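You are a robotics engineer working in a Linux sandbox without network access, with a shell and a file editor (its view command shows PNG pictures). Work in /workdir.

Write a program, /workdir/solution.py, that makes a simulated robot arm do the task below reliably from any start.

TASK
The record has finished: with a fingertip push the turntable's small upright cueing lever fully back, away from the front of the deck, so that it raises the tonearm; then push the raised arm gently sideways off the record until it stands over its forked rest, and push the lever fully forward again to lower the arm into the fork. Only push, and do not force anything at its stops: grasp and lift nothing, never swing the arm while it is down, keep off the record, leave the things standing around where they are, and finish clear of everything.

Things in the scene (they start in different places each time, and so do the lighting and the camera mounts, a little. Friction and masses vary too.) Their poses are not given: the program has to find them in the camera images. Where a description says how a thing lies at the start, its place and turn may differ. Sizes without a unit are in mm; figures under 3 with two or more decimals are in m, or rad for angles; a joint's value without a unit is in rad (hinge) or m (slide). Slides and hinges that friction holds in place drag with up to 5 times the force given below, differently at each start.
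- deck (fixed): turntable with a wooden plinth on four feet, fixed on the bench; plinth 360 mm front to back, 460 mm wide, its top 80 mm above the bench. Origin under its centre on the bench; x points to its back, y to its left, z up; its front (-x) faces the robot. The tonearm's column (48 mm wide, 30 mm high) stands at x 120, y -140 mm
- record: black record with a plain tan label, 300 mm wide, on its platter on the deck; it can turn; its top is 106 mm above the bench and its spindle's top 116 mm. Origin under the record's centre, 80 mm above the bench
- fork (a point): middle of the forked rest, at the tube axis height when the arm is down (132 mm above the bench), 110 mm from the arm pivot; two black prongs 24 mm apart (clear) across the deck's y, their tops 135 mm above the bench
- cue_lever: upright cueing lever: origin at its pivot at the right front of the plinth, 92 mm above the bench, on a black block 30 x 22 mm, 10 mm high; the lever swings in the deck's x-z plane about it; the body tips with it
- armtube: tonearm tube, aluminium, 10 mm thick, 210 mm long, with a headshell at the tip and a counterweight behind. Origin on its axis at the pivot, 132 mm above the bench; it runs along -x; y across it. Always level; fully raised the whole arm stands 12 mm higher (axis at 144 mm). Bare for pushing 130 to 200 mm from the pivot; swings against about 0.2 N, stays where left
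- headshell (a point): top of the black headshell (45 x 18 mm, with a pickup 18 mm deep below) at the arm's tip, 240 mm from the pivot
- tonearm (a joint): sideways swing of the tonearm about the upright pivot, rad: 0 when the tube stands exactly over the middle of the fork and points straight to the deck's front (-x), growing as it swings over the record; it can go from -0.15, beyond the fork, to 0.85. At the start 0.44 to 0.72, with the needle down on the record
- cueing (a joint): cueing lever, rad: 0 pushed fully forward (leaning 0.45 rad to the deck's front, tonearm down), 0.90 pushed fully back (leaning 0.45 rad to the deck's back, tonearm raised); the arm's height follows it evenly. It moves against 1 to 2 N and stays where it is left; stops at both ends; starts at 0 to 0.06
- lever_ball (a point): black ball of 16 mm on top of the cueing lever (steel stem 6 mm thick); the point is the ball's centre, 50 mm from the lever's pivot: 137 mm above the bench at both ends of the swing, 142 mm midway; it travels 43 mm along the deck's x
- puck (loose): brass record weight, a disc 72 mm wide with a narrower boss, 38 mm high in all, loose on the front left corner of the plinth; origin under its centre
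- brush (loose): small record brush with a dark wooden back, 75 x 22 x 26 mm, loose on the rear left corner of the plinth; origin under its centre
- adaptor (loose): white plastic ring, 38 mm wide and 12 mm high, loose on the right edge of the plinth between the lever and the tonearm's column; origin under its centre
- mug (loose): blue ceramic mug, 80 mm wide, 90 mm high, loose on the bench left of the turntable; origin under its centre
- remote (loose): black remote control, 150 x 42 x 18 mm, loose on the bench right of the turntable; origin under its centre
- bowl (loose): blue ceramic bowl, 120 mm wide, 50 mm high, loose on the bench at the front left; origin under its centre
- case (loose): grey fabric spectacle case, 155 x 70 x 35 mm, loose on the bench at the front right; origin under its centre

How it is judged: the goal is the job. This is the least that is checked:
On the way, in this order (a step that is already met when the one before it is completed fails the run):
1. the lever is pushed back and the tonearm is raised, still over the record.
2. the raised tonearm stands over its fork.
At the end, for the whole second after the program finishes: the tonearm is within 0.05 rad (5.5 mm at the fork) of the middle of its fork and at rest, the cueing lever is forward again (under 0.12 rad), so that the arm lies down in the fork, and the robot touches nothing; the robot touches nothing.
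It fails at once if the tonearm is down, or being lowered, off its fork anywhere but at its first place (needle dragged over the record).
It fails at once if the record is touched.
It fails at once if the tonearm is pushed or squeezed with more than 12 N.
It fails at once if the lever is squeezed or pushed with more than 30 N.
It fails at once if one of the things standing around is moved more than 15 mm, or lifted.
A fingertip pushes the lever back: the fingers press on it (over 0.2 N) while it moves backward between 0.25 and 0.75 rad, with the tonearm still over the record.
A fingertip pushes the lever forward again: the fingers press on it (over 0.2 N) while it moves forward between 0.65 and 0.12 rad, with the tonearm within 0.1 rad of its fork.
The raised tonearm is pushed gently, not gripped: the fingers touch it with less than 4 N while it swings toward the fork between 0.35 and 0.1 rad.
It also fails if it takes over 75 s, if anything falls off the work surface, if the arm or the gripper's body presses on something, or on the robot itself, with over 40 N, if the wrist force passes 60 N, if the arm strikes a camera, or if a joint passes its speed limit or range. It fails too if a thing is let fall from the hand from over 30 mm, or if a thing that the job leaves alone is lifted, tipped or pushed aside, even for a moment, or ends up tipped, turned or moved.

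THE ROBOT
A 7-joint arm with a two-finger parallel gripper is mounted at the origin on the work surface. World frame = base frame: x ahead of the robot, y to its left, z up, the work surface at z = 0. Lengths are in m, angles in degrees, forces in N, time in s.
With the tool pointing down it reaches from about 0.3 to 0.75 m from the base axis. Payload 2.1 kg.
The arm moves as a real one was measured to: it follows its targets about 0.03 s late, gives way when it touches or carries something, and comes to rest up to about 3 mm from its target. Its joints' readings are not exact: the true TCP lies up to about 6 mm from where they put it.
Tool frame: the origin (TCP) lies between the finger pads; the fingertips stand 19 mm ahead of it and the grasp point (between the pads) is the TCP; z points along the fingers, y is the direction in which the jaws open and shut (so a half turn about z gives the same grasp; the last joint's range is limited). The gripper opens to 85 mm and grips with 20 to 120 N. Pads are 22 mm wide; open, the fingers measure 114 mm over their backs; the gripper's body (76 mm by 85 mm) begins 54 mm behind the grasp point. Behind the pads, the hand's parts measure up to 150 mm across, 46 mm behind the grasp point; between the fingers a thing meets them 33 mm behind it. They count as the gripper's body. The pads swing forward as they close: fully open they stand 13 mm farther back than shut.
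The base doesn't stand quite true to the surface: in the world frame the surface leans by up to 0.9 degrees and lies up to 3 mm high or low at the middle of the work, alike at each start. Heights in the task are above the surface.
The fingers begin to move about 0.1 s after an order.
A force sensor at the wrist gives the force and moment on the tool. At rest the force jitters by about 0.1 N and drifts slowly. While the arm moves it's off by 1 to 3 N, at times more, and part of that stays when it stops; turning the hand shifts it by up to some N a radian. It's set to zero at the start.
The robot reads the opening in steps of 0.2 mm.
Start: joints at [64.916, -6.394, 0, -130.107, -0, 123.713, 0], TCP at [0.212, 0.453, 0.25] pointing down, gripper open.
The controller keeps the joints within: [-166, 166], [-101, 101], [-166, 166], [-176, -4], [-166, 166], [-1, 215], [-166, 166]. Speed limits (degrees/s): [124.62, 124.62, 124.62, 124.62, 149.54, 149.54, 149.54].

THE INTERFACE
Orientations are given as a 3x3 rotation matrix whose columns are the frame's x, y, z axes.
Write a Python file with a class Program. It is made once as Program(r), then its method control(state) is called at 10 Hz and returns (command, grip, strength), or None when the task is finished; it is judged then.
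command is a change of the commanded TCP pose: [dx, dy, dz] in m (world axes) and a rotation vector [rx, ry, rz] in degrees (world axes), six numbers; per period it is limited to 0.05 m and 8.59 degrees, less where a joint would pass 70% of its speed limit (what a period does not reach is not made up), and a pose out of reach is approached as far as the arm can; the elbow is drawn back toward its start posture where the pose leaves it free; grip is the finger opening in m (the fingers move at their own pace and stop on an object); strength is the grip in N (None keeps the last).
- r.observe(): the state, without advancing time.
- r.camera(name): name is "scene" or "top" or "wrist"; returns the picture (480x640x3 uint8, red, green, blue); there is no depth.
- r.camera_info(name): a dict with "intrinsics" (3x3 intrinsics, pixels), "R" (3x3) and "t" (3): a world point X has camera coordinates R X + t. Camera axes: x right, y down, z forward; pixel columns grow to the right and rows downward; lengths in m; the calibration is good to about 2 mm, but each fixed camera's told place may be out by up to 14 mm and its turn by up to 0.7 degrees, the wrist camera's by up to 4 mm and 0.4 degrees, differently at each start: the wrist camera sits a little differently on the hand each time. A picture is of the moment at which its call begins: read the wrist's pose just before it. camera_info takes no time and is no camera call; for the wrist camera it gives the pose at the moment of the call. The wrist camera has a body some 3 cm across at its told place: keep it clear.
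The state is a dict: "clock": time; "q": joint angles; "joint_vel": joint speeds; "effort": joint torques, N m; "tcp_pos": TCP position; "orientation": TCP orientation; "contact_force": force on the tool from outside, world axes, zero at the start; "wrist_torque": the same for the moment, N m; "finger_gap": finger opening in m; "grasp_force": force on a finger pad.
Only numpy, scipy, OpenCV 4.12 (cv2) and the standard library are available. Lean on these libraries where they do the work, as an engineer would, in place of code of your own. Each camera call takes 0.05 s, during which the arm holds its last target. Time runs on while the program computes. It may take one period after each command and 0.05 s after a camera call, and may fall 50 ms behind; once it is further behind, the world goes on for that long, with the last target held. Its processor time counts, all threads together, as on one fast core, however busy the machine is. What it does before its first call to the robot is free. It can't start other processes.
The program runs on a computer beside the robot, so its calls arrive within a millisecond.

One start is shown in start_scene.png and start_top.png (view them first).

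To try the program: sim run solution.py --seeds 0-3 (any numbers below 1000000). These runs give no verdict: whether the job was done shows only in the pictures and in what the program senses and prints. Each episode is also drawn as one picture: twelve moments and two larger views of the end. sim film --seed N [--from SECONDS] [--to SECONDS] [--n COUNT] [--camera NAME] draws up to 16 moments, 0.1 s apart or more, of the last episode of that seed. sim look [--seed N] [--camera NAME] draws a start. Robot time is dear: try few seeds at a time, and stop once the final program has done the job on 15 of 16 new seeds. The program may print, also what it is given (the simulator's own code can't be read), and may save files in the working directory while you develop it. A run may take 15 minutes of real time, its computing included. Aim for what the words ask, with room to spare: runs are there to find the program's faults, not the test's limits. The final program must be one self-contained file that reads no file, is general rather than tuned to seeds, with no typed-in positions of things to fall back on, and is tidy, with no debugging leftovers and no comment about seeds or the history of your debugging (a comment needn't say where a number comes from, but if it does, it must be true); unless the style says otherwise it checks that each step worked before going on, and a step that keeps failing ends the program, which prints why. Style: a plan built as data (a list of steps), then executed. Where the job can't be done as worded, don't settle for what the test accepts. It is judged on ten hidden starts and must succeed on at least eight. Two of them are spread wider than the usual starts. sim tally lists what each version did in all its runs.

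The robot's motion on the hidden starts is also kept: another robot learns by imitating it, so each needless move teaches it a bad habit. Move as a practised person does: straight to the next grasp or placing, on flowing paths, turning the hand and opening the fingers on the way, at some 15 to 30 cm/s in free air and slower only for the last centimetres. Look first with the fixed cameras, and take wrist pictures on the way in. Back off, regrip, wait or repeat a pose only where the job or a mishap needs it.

View /workdir/start_scene.png

View /workdir/start_top.png

```bash
cd /workdir; ls -la; sim --help; sim run --help; sim look --help; sim film --help; nproc; python3 -c "import cv2,scipy,numpy;print(cv2.__version__,scipy.__version__,numpy.__version__)"; python3 -c "import matplotlib"
```

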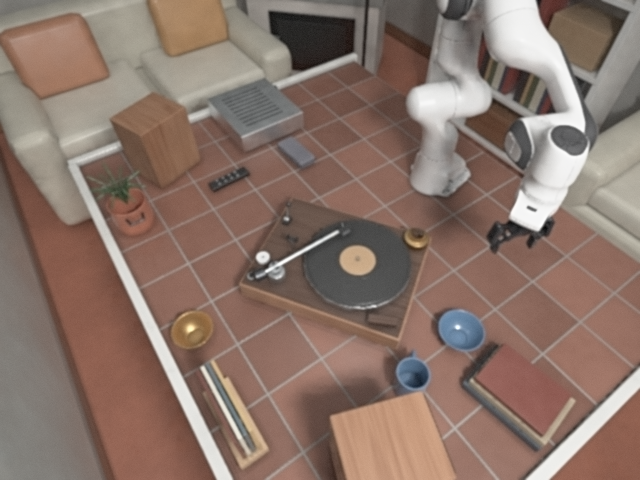

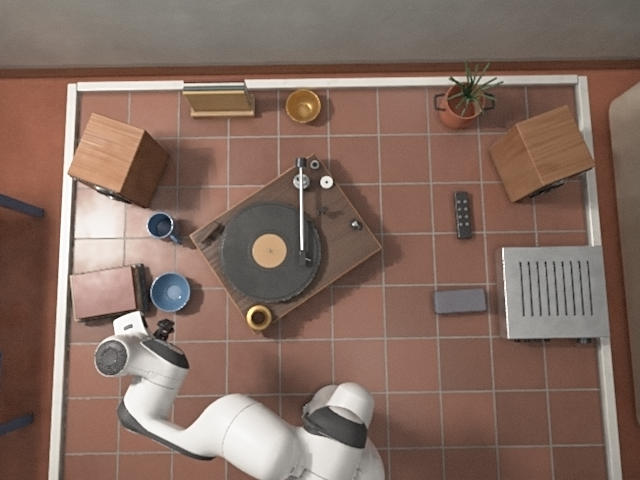

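```text
total 836
drwxr-xr-x  3 agent agent   4096 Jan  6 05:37 .
drwxr-xr-x 23 root  root    4096 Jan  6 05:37 ..
drwxr-xr-x  2 agent agent   4096 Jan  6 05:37 pics
-rw-r--r--  1 agent agent 419856 Jan  1  1970 start_scene.png
-rw-r--r--  1 agent agent 420582 Jan  1  1970 start_top.png
usage: sim [-h] {run,look,film,tally} ...

positional arguments:
  {run,look,film,tally}

options:
  -h, --help            show this help message and exit
usage: sim run [-h] [--seeds SEEDS] [--film] program

positional arguments:
  program

options:
  -h, --help     show this help message and exit
  --seeds SEEDS
  --film
usage: sim look [-h] [--seed SEED] [--camera CAMERA]

options:
  -h, --help       show this help message and exit
  --seed SEED
  --camera CAMERA
usage: sim film [-h] [--seed SEED] [--from START] [--to STOP] [--n N]
                [--camera CAMERA]

options:
  -h, --help       show this help message and exit
  --seed SEED
  --from START
  --to STOP
  --n N
  --camera CAMERA
4
4.12.0 1.16.1 2.3.5
Traceback (most recent call last):
  File "<string>", line 1, in <module>
    import matplotlib
ModuleNotFoundError: No module named 'matplotlib'
```

```bash
cd /workdir; for s in 0 1 2 3 4 5; do sim look --seed $s --camera top; done; sim look --seed 0 --camera wrist; ls -la pics
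```

```text
picture: /workdir/pics/look_1.png
picture: /workdir/pics/look_2.png
picture: /workdir/pics/look_3.png
picture: /workdir/pics/look_4.png
picture: /workdir/pics/look_5.png
picture: /workdir/pics/look_6.png
picture: /workdir/pics/look_7.png
total 2896
drwxr-xr-x 2 agent agent   4096 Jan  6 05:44 .
drwxr-xr-x 3 agent agent   4096 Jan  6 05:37 ..
-rw-r--r-- 1 agent agent 421254 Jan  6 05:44 look_1.png
-rw-r--r-- 1 agent agent 419330 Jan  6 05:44 look_2.png
-rw-r--r-- 1 agent agent 422065 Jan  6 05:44 look_3.png
-rw-r--r-- 1 agent agent 422747 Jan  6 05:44 look_4.png
-rw-r--r-- 1 agent agent 424306 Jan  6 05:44 look_5.png
-rw-r--r-- 1 agent agent 423950 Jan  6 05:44 look_6.png
-rw-r--r-- 1 agent agent 407950 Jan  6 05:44 look_7.png
```

```bash
cd /workdir; python3 -c "
import cv2,numpy as np
I=[cv2.imread(f'pics/look_{i}.png') for i in range(1,7)]
cv2.imwrite('m.png',np.vstack([np.hstack(I[:3]),np.hstack(I[3:])]))"
```

View /workdir/m.png

View /workdir/pics/look_7.png

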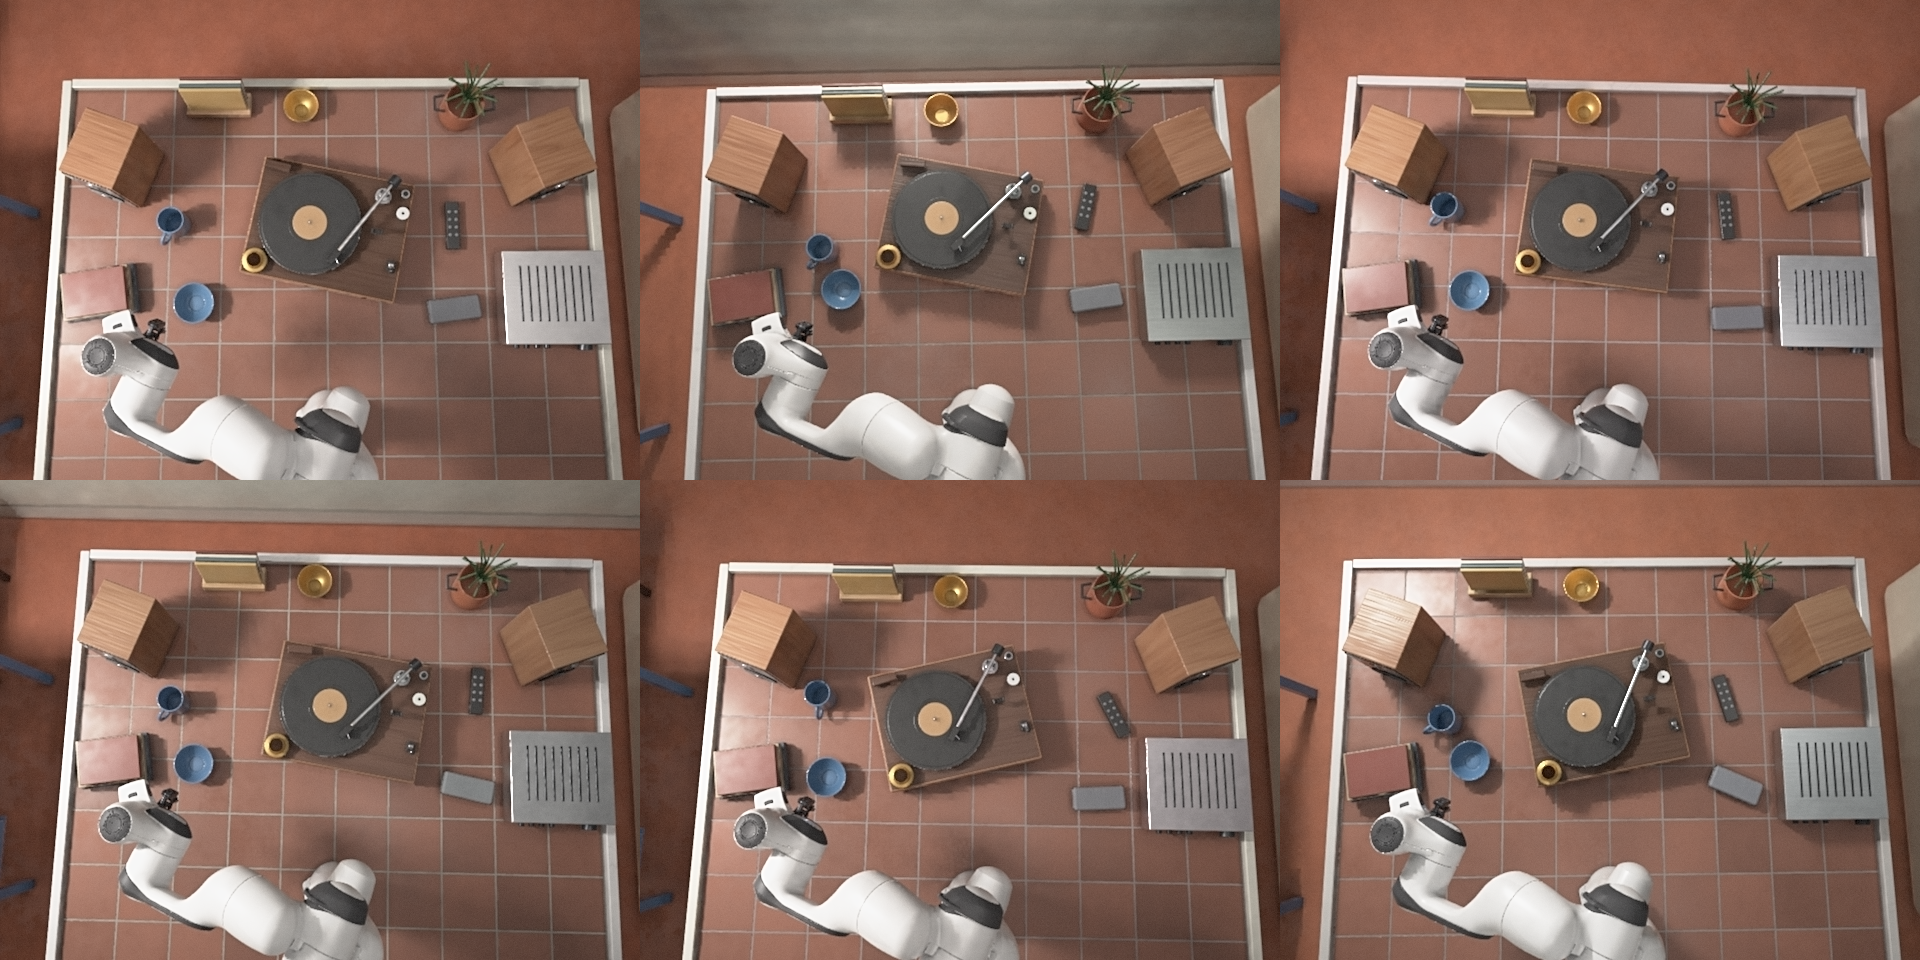

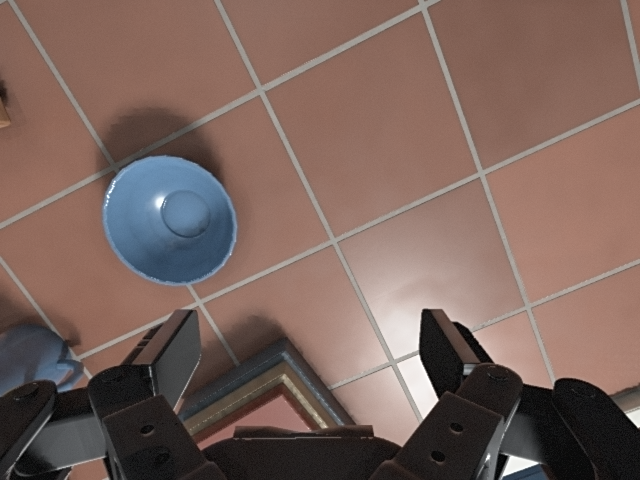

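```bash
cd /workdir; mkdir -p data; cat > probe0.py <<'E'
import numpy as np, pickle, time
class Program:
    def __init__(s,r): s.r=r
    def control(s,st):
        r=s.r; d={'state':st}
        for n in ('top','scene','wrist'):
            d[n]=(r.camera_info(n),r.camera(n))
        k='%.5f'%d['top'][0]['t'][0]
        pickle.dump(d,open('/workdir/data/start_%s.pkl'%k,'wb'))
        print(k)
        return None
E
sim run probe0.py --seeds 0-7; ls data; python3 -c "
import pickle,glob,numpy as np
np.set_printoptions(precision=4,suppress=True)
for f in sorted(glob.glob('data/*.pkl'))[:2]:
  d=pickle.load(open(f,'rb'));st=d['state'];print(st)
  for n in ('top','scene','wrist'):
    c=d[n][0];R=np.array(c['R']);t=np.array(c['t']);print(n,c.keys(),np.array(c['intrinsics']),R,-R.T@t)
  O=np.array(st['orientation']);print(O.T@(-R.T@t-st['tcp_pos']),O.T@R.T)
"
```

```text
seed 0: ran (1.45 s)
  peaks (forces smoothed over 0.04 s; joint_speed as a share of its limit): {'wrist_N': 0.04, 'joint_speed': 0.0}
  printed:
    0.03459
seed 1: ran (1.45 s)
  peaks (forces smoothed over 0.04 s; joint_speed as a share of its limit): {'wrist_N': 0.04, 'joint_speed': 0.0}
  printed:
    0.06638
seed 2: ran (1.45 s)
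  peaks (forces smoothed over 0.04 s; joint_speed as a share of its limit): {'wrist_N': 0.04, 'joint_speed': 0.0}
  printed:
    0.02324
seed 3: ran (1.45 s)
  peaks (forces smoothed over 0.04 s; joint_speed as a share of its limit): {'wrist_N': 0.04, 'joint_speed': 0.0}
  printed:
    0.03403
seed 4: ran (1.45 s)
  peaks (forces smoothed over 0.04 s; joint_speed as a share of its limit): {'wrist_N': 0.04, 'joint_speed': 0.0}
  printed:
    0.04692
seed 5: ran (1.45 s)
  peaks (forces smoothed over 0.04 s; joint_speed as a share of its limit): {'wrist_N': 0.04, 'joint_speed': 0.0}
  printed:
    0.04050
seed 6: ran (1.45 s)
  peaks (forces smoothed over 0.04 s; joint_speed as a share of its limit): {'wrist_N': 0.04, 'joint_speed': 0.0}
  printed:
    0.01251
seed 7: ran (1.45 s)
  peaks (forces smoothed over 0.04 s; joint_speed as a share of its limit): {'wrist_N': 0.04, 'joint_speed': 0.0}
  printed:
    0.03513
8 run
start_0.01251.pkl
start_0.02324.pkl
start_0.03403.pkl
start_0.03459.pkl
start_0.03513.pkl
start_0.04050.pkl
start_0.04692.pkl
start_0.06638.pkl
{'clock': 0.0, 'q': array([  64.916 ,   -6.4501,    0.    , -130.2365,   -0.0027,  123.6827,
         -0.    ]), 'joint_vel': array([ 0.0061, -0.0457, -0.0441,  0.0297,  0.027 , -0.0215, -0.0016]), 'effort': array([  0.0975, -26.2081,   0.0097,  23.3719,   0.5808,   2.7873,
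        -0.074 ]), 'tcp_pos': array([0.2116, 0.452 , 0.2497]), 'orientation': array([[ 0.4239,  0.9057, -0.0007],
       [ 0.9057, -0.4239, -0.0017],
       [-0.0018,  0.    , -1.    ]]), 'contact_force': array([0., 0., 0.]), 'wrist_torque': array([0.0063, 0.0023, 0.0029]), 'grasp_force': 0.0, 'finger_gap': 0.08549799999999999}
top dict_keys(['intrinsics', 'R', 't']) [[516.5102   0.     318.0726]
 [  0.     516.5102 239.9792]
 [  0.       0.       1.    ]] [[ 0.0158 -0.9997  0.0193]
 [-0.9906 -0.0183 -0.1356]
 [ 0.1359 -0.017  -0.9906]] [0.3062 0.0483 1.6034]
scene dict_keys(['intrinsics', 'R', 't']) [[439.2392   0.     324.7785]
 [  0.     439.2392 230.2436]
 [  0.       0.       1.    ]] [[-0.836   0.5486 -0.0073]
 [ 0.4378  0.6591 -0.6114]
 [-0.3306 -0.5144 -0.7913]] [0.9391 0.7222 1.1297]
wrist dict_keys(['intrinsics', 'R', 't']) [[369.9169   0.     319.6266]
 [  0.     369.9169 240.5241]
 [  0.       0.       1.    ]] [[-0.9053  0.4248  0.0006]
 [ 0.408   0.8691  0.2796]
 [ 0.1182  0.2534 -0.9601]] [0.1777 0.3892 0.3734]
[-0.0714 -0.004  -0.1235] [[ 0.001   0.9596  0.2814]
 [-1.      0.0012 -0.0004]
 [-0.0007 -0.2814  0.9596]]
{'clock': 0.0, 'q': array([  64.9163,   -6.4499,    0.0001, -130.2365,   -0.0027,  123.6827,
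          0.    ]), 'joint_vel': array([ 0.0597,  0.0387,  0.0441, -0.0701,  0.054 ,  0.0275,  0.0021]), 'effort': array([  0.0882, -26.2147,   0.0016,  23.3704,   0.5893,   2.7833,
        -0.0768]), 'tcp_pos': array([0.2116, 0.452 , 0.2497]), 'orientation': array([[ 0.4239,  0.9057, -0.0007],
       [ 0.9057, -0.4239, -0.0017],
       [-0.0018,  0.    , -1.    ]]), 'contact_force': array([0., 0., 0.]), 'wrist_torque': array([ 0.0014,  0.0072, -0.0039]), 'grasp_force': 0.0, 'finger_gap': 0.08549799999999999}
top dict_keys(['intrinsics', 'R', 't']) [[516.5102   0.     318.0726]
 [  0.     516.5102 239.9792]
 [  0.       0.       1.    ]] [[ 0.0132 -0.9994  0.0305]
 [-0.9882 -0.0177 -0.152 ]
 [ 0.1524 -0.0281 -0.9879]] [0.2869 0.0764 1.6193]
scene dict_keys(['intrinsics', 'R', 't']) [[439.2392   0.     324.7785]
 [  0.     439.2392 230.2436]
 [  0.       0.       1.    ]] [[-0.8289  0.5591 -0.0181]
 [ 0.4464  0.6417 -0.6236]
 [-0.3371 -0.525  -0.7815]] [0.9523 0.7337 1.116 ]
wrist dict_keys(['intrinsics', 'R', 't']) [[369.9169   0.     319.6266]
 [  0.     369.9169 240.5241]
 [  0.       0.       1.    ]] [[-0.9053  0.4248  0.0006]
 [ 0.408   0.8691  0.2796]
 [ 0.1182  0.2534 -0.9601]] [0.1777 0.3892 0.3734]
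[-0.0714 -0.004  -0.1235] [[ 0.001   0.9596  0.2814]
 [-1.      0.0012 -0.0004]
 [-0.0007 -0.2814  0.9596]]
```

```bash
cd /workdir; i=0; for k in 0.03459 0.06638 0.02324 0.03403 0.04692 0.04050 0.01251 0.03513; do mv data/start_$k.pkl data/s$i.pkl; i=$((i+1)); done
cat > v.py <<'E'
import pickle,numpy as np,cv2
def rect(c,img,z,x0,x1,y0,y1,s):
    K,R,t=[np.array(c[k]) for k in('intrinsics','R','t')]
    A=np.array([[0,-s,x1],[-s,0,y1],[0,0,z]]);H=K@(R@A+np.outer(t,[0,0,1]))
    return cv2.warpPerspective(img,H,(int((y1-y0)/s),int((x1-x0)/s)),flags=cv2.INTER_CUBIC|cv2.WARP_INVERSE_MAP)
if __name__=='__main__':
  rows=[]
  for n in('top','scene'):
    rows.append(np.hstack([rect(*pickle.load(open(f'data/s{i}.pkl','rb'))[n],.1,.22,.86,-.3,.36,.001) for i in (0,6,7)]))
  cv2.imwrite('m.png',np.vstack(rows)[...,::-1])
E
python3 v.py
```

View /workdir/m.png

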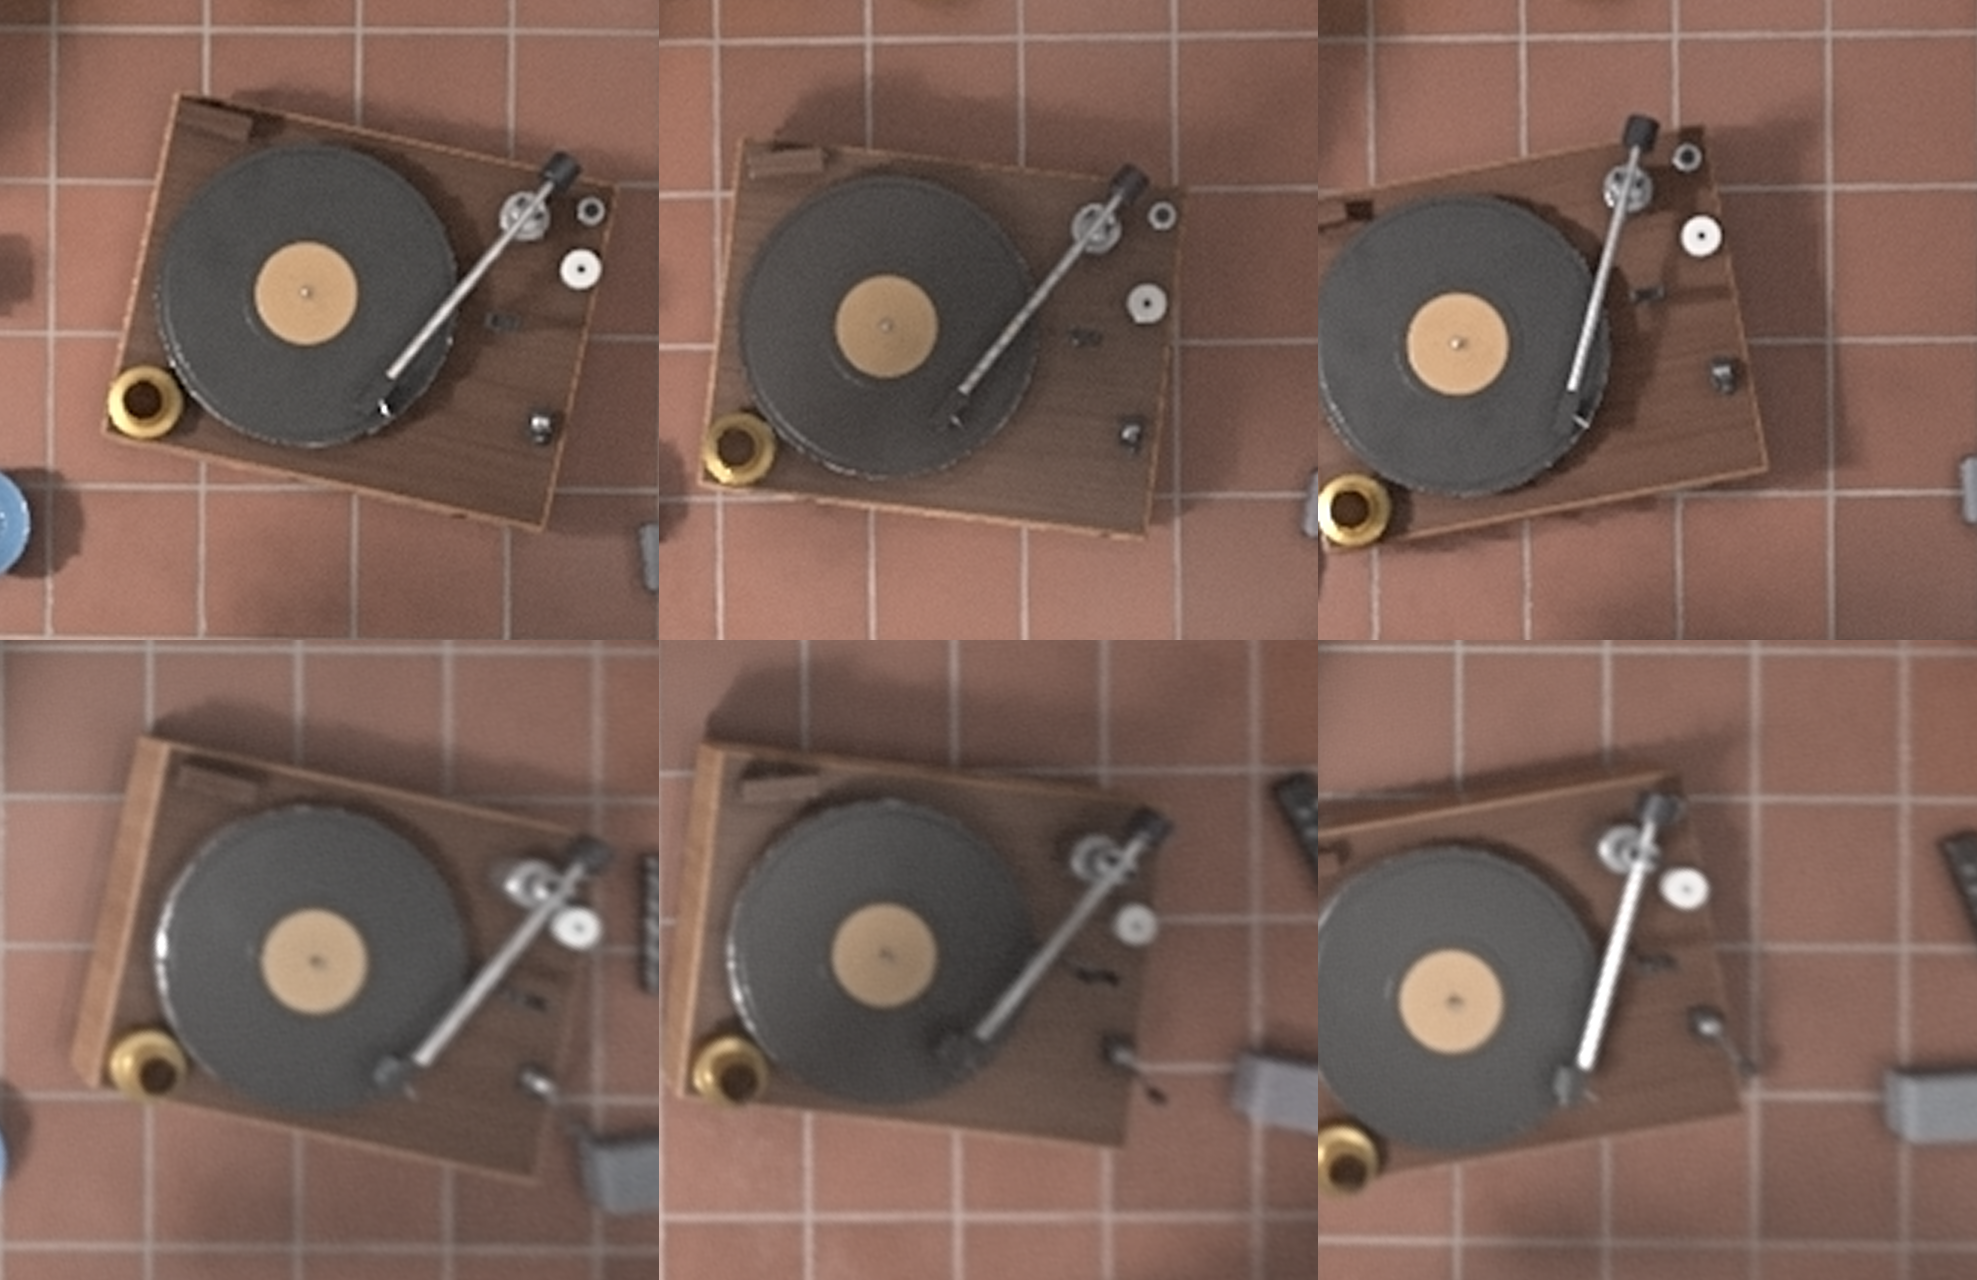

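```bash
cd /workdir; cat > coarse.py <<'E'
import numpy as np,cv2
from scipy import ndimage as ndi, optimize as opt
class View:
    def __init__(s,c,img):
        s.K,s.R,s.t=[np.array(c[k],float) for k in('intrinsics','R','t')]
        s.rgb=img.astype(np.float32); s.eye=-s.R.T@s.t
        s.grey=s.rgb.mean(2); s.warm=(s.rgb[...,0]-s.rgb[...,2])/(3*s.grey+15)
    def project(s,P):
        c=(np.asarray(P)@s.R.T+s.t)@s.K.T; return c[...,:2]/c[...,2:]
    def sample(s,im,P):
        u=s.project(P); return ndi.map_coordinates(im,[u[...,1],u[...,0]],order=1,mode='nearest')
def at(xy,z): xy=np.asarray(xy); return np.concatenate([xy,np.full(xy.shape[:-1]+(1,),z)],-1)
def rot(a): return np.array([[np.cos(a),-np.sin(a)],[np.sin(a),np.cos(a)]])
def coarse(v):
    s=.003
    g=np.stack(np.meshgrid(np.arange(.1,1.,s),np.arange(-.55,.55,s),indexing='ij'),-1)
    W=v.sample(v.warm,at(g,.106))
    r=np.hypot(*np.mgrid[-55:56,-55:56])*s
    m=cv2.matchTemplate(W,((r<.05)|(r>.15)).astype(np.float32),cv2.TM_CCOEFF_NORMED)
    i,j=np.unravel_index(m.argmax(),m.shape); c=g[i+55,j+55]
    L=np.log(v.rgb[...,0]+5)
    u=np.linspace(-.95,.95,30); o=np.ones(30)
    E=np.concatenate([np.c_[o*.18,u*.23],np.c_[-o*.18,u*.23],np.c_[u*.18,o*.23],np.c_[u*.18,-o*.23]])
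    N=np.repeat([[1,0],[-1,0],[0,1],[0,-1]],30,0)
    def score(p):
        R=rot(p[2]); f=lambda d:v.sample(L,at((E+d*N-p[:2])@R.T+c,.08))
        return np.clip(f(.0)-f(-.006),-.25,.25).mean()
    best=max(((score(np.array([x,y,a])),x,y,a) for x in np.arange(-.02,.021,.005) for y in np.arange(.03,.081,.005) for a in np.radians(np.arange(-60,60,1.5))))
    res=opt.minimize(lambda p:-score(p*[1,1,5]),np.array(best[1:])/[1,1,5],method='Nelder-Mead',options=dict(initial_simplex=np.array(best[1:])/[1,1,5]+np.vstack([np.zeros(3),np.eye(3)*.002])))
    p=res.x*[1,1,5]
    return c,m.max(),p,-res.fun
if __name__=='__main__':
    import pickle
    np.set_printoptions(precision=4,suppress=True)
    for i in range(8):
        d=pickle.load(open(f'data/s{i}.pkl','rb'))
        print(i,coarse(View(*d['top'])),coarse(View(*d['scene']))[:2])
E
python3 coarse.py
```

```text
0 (array([0.565, 0.053]), np.float32(0.8927856), array([-0.0003,  0.0542, -0.2137]), np.float64(0.17155013978481293)) (array([0.544, 0.053]), np.float32(0.881166))
1 (array([0.565, 0.104]), np.float32(0.8406782), array([-0.0087,  0.0744, -0.2303]), np.float64(0.0644037276506424)) (array([0.589, 0.092]), np.float32(0.86504465))
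2 (array([0.58 , 0.089]), np.float32(0.8475397), array([-0.0011,  0.0538, -0.1091]), np.float64(0.1781391203403473)) (array([0.568, 0.11 ]), np.float32(0.8814432))
3 (array([0.535, 0.011]), np.float32(0.90265286), array([ 0.0006,  0.0528, -0.1579]), np.float64(0.12662799656391144)) (array([0.541, 0.032]), np.float32(0.89269733))
4 (array([0.505, 0.119]), np.float32(0.8801324), array([-0.0066,  0.063 ,  0.2299]), np.float64(0.09002604335546494)) (array([0.508, 0.116]), np.float32(0.84341913))
5 (array([0.514, 0.074]), np.float32(0.8453255), array([-0.0064,  0.0527,  0.1619]), np.float64(0.08180005848407745)) (array([0.52 , 0.068]), np.float32(0.85901266))
6 (array([0.532, 0.131]), np.float32(0.88224417), array([-0.0012,  0.055 , -0.12  ]), np.float64(0.13334335386753082)) (array([0.55 , 0.143]), np.float32(0.8737744))
7 (array([0.514, 0.218]), np.float32(0.8892709), array([-0.0014,  0.0602,  0.2059]), np.float64(0.08833436667919159)) (array([0.505, 0.233]), np.float32(0.8739207))
```

```bash
cd /workdir; (sed '/^if __name__/,$d' coarse.py; cat <<'E'
import pickle
from scipy.spatial.transform import Rotation as Ro
class Program:
    def __init__(s,r): s.r=r; s.g=None; s.log=[]
    def control(s,st):
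        s.st=st
        if s.g is None: s.g=s.run()
        return next(s.g,None)
    def snap(s,tag):
        st=s.r.observe(); c=s.r.camera_info('wrist'); s.log.append((tag,st,c,s.r.camera('wrist'),s.p.copy()))
    def run(s):
        r=s.r; s.p=np.array(s.st['tcp_pos']); s.O=Ro.from_matrix(s.st['orientation'])
        c,_,p,_=coarse(View(r.camera_info('top'),r.camera('top')))
        a=p[2]; o=c-rot(a)@p[:2]
        for k,(x,y,z,yaw,n) in enumerate([(-.1,0,.27,90,25),(-.12,-.13,.24,90,10),(-.135,-.2,.19,90,10),(-.135,-.2,.19,45,10),(-.135,-.2,.19,0,10),(-.04,-.12,.19,90,15),(-.02,0,.19,90,10)]):
            P=at(o+rot(a)@[x,y],z); O=Ro.from_euler('xz',[np.pi,a+np.radians(yaw)])
            d=np.r_[P-s.p,(O*s.O.inv()).as_rotvec(degrees=True)]; s.O=O
            for w in np.diff(.5-.5*np.cos(np.linspace(0,np.pi,n+1))):
                s.p=s.p+d[:3]*w
                yield d*w,0.,20
                s.snap('m%d'%k)
            for _ in range(3): yield np.zeros(6),0.,20
            s.snap('e%d'%k); print(k,s.st['clock'],s.p-s.st['tcp_pos'],s.st['contact_force'],s.st['q'].round(),s.st['finger_gap'])
        pickle.dump((o,a,s.log),open('/workdir/data/p1_%.5f.pkl'%r.camera_info('top')['t'][0],'wb'))
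E
) > probe1.py; sim run probe1.py --seeds 0; python3 -c "
import pickle,cv2,numpy as np
np.set_printoptions(precision=4,suppress=True,linewidth=150)
o,a,L=pickle.load(open('data/p1_0.03459.pkl','rb'))
I=[l[3] for l in L if l[0][0]=='e']+[L[15][3],L[33][3]]
cv2.imwrite('m.png',np.vstack([np.hstack(I[i:i+3]) for i in(0,3,6)])[...,::-1])
for l in L[:42]:print(l[0],round(l[1]['clock'],3),l[4]-l[1]['tcp_pos'],l[1]['contact_force'],l[1]['joint_vel'][0])
"
```

View /workdir/m.png

```text
seed 0: stopped at 16.46 s: the program stopped with an error, or used up its computing time (16.46 s, 0.46 s of it while the program computed)
  peaks (forces smoothed over 0.04 s; joint_speed as a share of its limit): {'wrist_N': 2.12, 'joint_speed': 0.59}
  printed:
    Traceback (most recent call last):
      File "/workdir/probe1.py", line 39, in control
        return next(s.g,None)
      File "/workdir/probe1.py", line 55, in run
        pickle.dump((o,a,s.log),open('/workdir/data/p1_%.5f.pkl'%r.camera_info('top')['t'][0],'wb'))
        ~~~~~~~~~~~^^^^^^^^^^^^^^^^^^^^^^^^^^^^^^^^^^^^^^^^^^^^^^^^^^^^^^^^^^^^^^^^^^^^^^^^^^^^^^^^^
    OSError: [Errno 27] File too large
    0 4.5583 [ 0.00069132 -0.00044385 -0.00010908] [-0.26562806  0.41173015 -0.25237784] [  27.  -17.  -23. -136.   -8.  121.  -69.] 0.0
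    1 6.4083 [ 0.00066201 -0.00068559 -0.00110582] [-0.35018895  0.24987394 -0.01102748] [   8.  -21.  -21. -145.   -9.  125.  -84.] 0.0
    2 8.2583 [ 0.00044038 -0.00086157 -0.00108179] [-0.04810396  0.14176496  0.16886691] [  -6.  -17.  -18. -150.   -7.  133.  -96.] 0.0
    3 10.1083 [ 0.00056907 -0.00100319 -0.00100092] [ 0.58097774 -0.44250233  0.16362724] [ -17.  -16.   -7. -150.   -3.  134.  -54.] 0.0
    4 11.9583 [ 0.00050513 -0.00119414 -0.00095771] [ 1.32590957 -1.44441749 -0.00523663] [ -24.  -16.    0. -150.    0.  134.  -12.] 0.0
    5 14.5583 [ 4.85096163e-04 -1.84431090e-04 -7.11702421e-05] [-0.56441562 -0.09272976  0.19116198] [ -12.   -2.   -0. -134.   -0.  133.  -88.] 0.0
    6 16.4083 [ 3.94533304e-04 -7.79934501e-04 -3.46455662e-05] [-0.60041797 -0.0507202   0.14050874] [  -5.    4.    5. -128.   -0.  131.  -75.] 0.0
seed 0 drawn, picture: /workdir/pics/film_9_0.png
1 run
Traceback (most recent call last):
  File "<string>", line 4, in <module>
    o,a,L=pickle.load(open('data/p1_0.03459.pkl','rb'))
          ~~~~~~~~~~~^^^^^^^^^^^^^^^^^^^^^^^^^^^^^^^^^^
_pickle.UnpicklingError: pickle data was truncated
```

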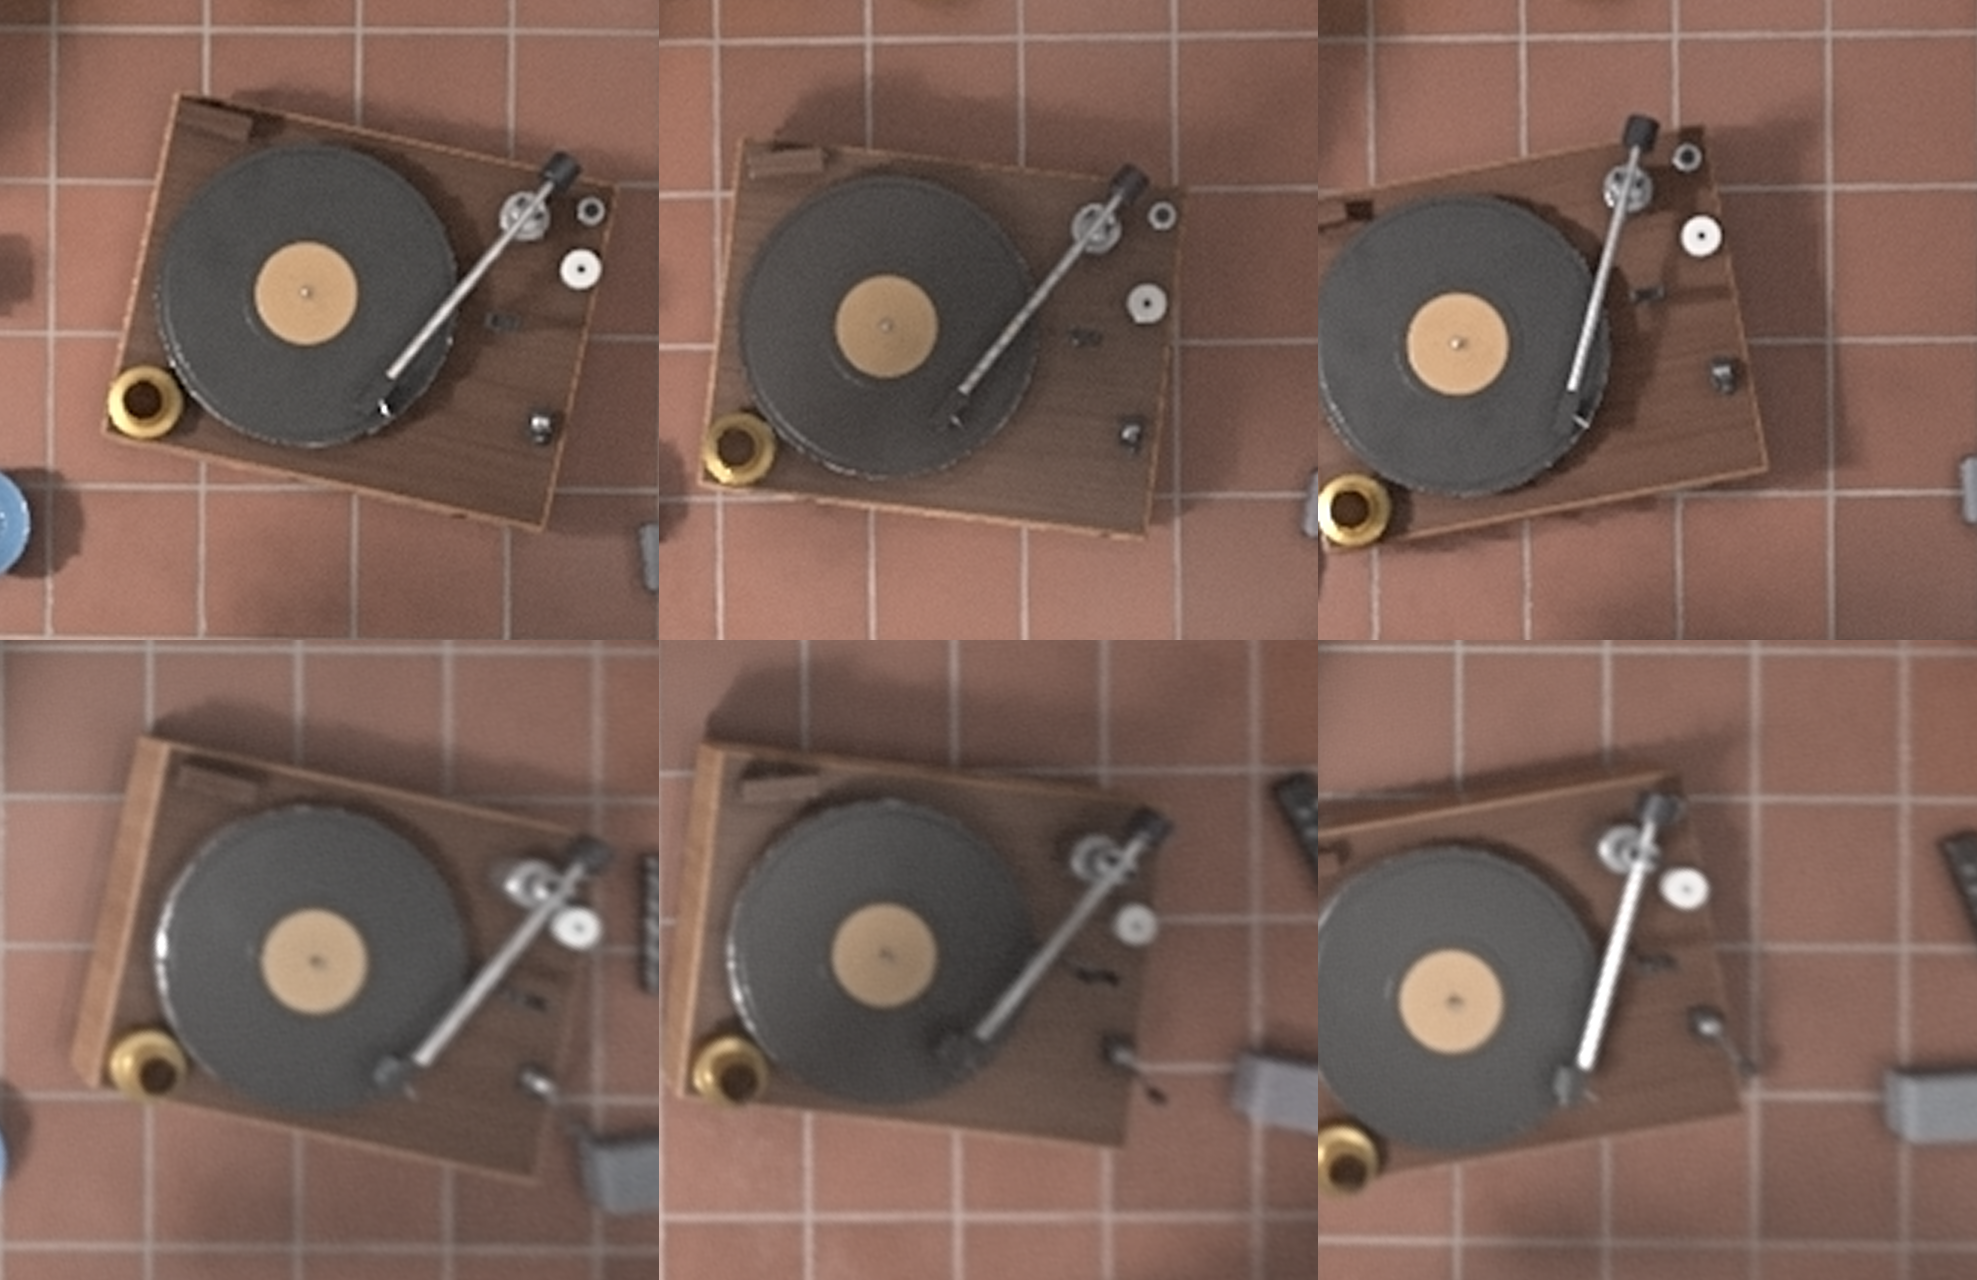

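```bash
cd /workdir; ls -la data/p1*; python3 -c "
import pickle,cv2,numpy as np
np.set_printoptions(precision=4,suppress=True,linewidth=150)
u=pickle._Unpickler(open('data/p1_0.03459.pkl','rb'))
try:u.load()
except Exception as e:print(e)
L=[v for v in u.memo.values() if isinstance(v,tuple) and len(v)==5 and isinstance(v[0],str)]
print(len(L)); pickle.dump(L,open('data/p1.pkl','wb'))
I=([l[3] for l in L if l[0][0]=='e']+[L[i][3] for i in(12,15,18,31,41)])[:9]
cv2.imwrite('m.png',np.vstack([np.hstack(I[i:i+3]) for i in(0,3,6)])[...,::-1])
for l in L[:42]:print(l[0],round(l[1]['clock'],3),l[4]-l[1]['tcp_pos'],l[1]['contact_force'],l[1]['joint_vel'][0])
"
```

View /workdir/m.png

```text
-rw-r--r-- 1 agent agent 67108864 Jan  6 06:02 data/p1_0.03459.pkl

72
m0 0.608 [ 0.0008 -0.0016  0.0001] [-0.3309  0.2383  0.0882] -0.20509564110381212
m0 0.758 [ 0.0016 -0.0041  0.0004] [-1.3552  0.5025  0.2993] -2.3774138019955227
m0 0.908 [ 0.0019 -0.0048  0.0001] [-0.71    0.6963 -0.5412] -3.3230335380984304
m0 1.058 [ 0.0027 -0.006   0.0001] [-1.0712  1.8689 -0.0544] -4.47023427093322
m0 1.208 [ 0.003  -0.007   0.0002] [-0.3761  2.3672 -0.2989] -6.025773201004134
m0 1.358 [ 0.0034 -0.008   0.0001] [-1.2779  3.1041 -0.6459] -7.392398949719751
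m0 1.508 [ 0.0036 -0.009   0.0002] [-0.7032  2.4559 -0.2654] -8.936081472514228
m0 1.658 [ 0.0039 -0.0098  0.0003] [-1.0079  2.222   0.6022] -10.44811249044844
m0 1.808 [ 0.0041 -0.0104  0.0002] [-1.8559  2.9197 -0.5866] -12.193116060081644
m0 1.958 [ 0.0044 -0.0108  0.0003] [-0.7583  1.6856 -0.0978] -13.922914471800683
m0 2.108 [ 0.0045 -0.011   0.0003] [-1.7016  2.8771  0.3323] -15.19182075001876
m0 2.258 [ 0.0046 -0.0111  0.0003] [-1.1923  3.1845  0.8881] -16.271304950983815
m0 2.408 [ 0.0047 -0.0111  0.0003] [-1.0309  2.7498 -0.2649] -16.988080561386884
m0 2.558 [ 0.0047 -0.0109  0.0004] [-1.8267  2.7041  0.6686] -17.083680396569335
m0 2.708 [ 0.0051 -0.0105  0.0011] [-1.9652  3.3306 -0.9401] -16.936715622314562
m0 2.858 [ 0.0053 -0.01    0.0008] [-1.5728  2.0504  0.1096] -15.848667719285743
m0 3.008 [ 0.0057 -0.0092  0.    ] [-2.8907  1.0597  0.2606] -15.251520291377114
m0 3.158 [ 0.005  -0.0087  0.0006] [-1.9042  2.1708 -0.788 ] -14.09610480602714
m0 3.308 [ 0.0046 -0.008   0.0004] [-0.6889  1.2282 -0.3547] -13.2622094666774
m0 3.458 [ 0.004  -0.0065  0.0003] [-1.2461  1.9484  0.1204] -12.095464469269418
m0 3.608 [ 0.0034 -0.0052  0.0004] [-1.2455  1.8483 -1.4127] -11.408464462274152
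m0 3.758 [ 0.0028 -0.0042  0.0003] [-0.6683  1.074   0.2017] -10.88809388362152
m0 3.908 [ 0.0021 -0.0031  0.0003] [-0.3629  1.0778 -0.4668] -8.314924829679088
m0 4.058 [ 0.0013 -0.0016  0.0003] [-0.5464  0.4643  0.3271] -9.011445728210843
m0 4.208 [ 0.0006 -0.0006  0.0001] [-0.3183  0.2411 -0.0431] -8.560688635796506
e0 4.558 [ 0.0007 -0.0004 -0.0001] [-0.2656  0.4117 -0.2524] -9.277597007803392
m1 4.708 [-0.0004 -0.0021 -0.0008] [-0.4267  0.527   0.3304] -8.625740378486967
m1 4.858 [-0.0019 -0.0043 -0.0011] [0.4221 0.8681 0.1209] -12.279154604930131
m1 5.008 [-0.0027 -0.0063 -0.0013] [0.8803 1.262  0.3817] -14.452498621890498
m1 5.158 [-0.0028 -0.0076 -0.0022] [-0.9222  1.2424 -0.7045] -16.33605053228329
m1 5.308 [-0.003  -0.008  -0.0021] [ 0.7263  1.2422 -0.2816] -16.42029282319682
m1 5.458 [-0.0029 -0.0077 -0.0021] [-0.3087  1.6852  0.8378] -16.513626279936872
m1 5.608 [-0.0025 -0.0069 -0.0019] [0.2358 2.1043 0.7646] -15.57180775125904
m1 5.758 [-0.0019 -0.0055 -0.0014] [0.1741 0.6951 0.6453] -13.614452380895237
m1 5.908 [-0.0012 -0.0037 -0.0009] [0.1154 0.5236 0.4324] -9.24429614518277
m1 6.058 [-0.0003 -0.0009 -0.0003] [-0.1634  0.2526 -0.0766] -7.9375749914479385
e1 6.408 [ 0.0007 -0.0007 -0.0011] [-0.3502  0.2499 -0.011 ] -8.588589937856325
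m2 6.558 [ 0.0002 -0.0015 -0.0015] [-0.6513  0.0504 -0.0037] -7.015000307884948
m2 6.708 [-0.0004 -0.0028 -0.0026] [0.5085 0.9822 0.858 ] -9.342230788023642
m2 6.858 [-0.0006 -0.0034 -0.0032] [0.2644 0.8083 1.1236] -10.051384039004033
m2 7.008 [-0.0009 -0.0042 -0.0037] [-0.0524  0.9319  1.0738] -11.523900165503546
m2 7.158 [-0.0011 -0.0048 -0.004 ] [0.4486 2.1497 2.032 ] -11.37155758333425
```

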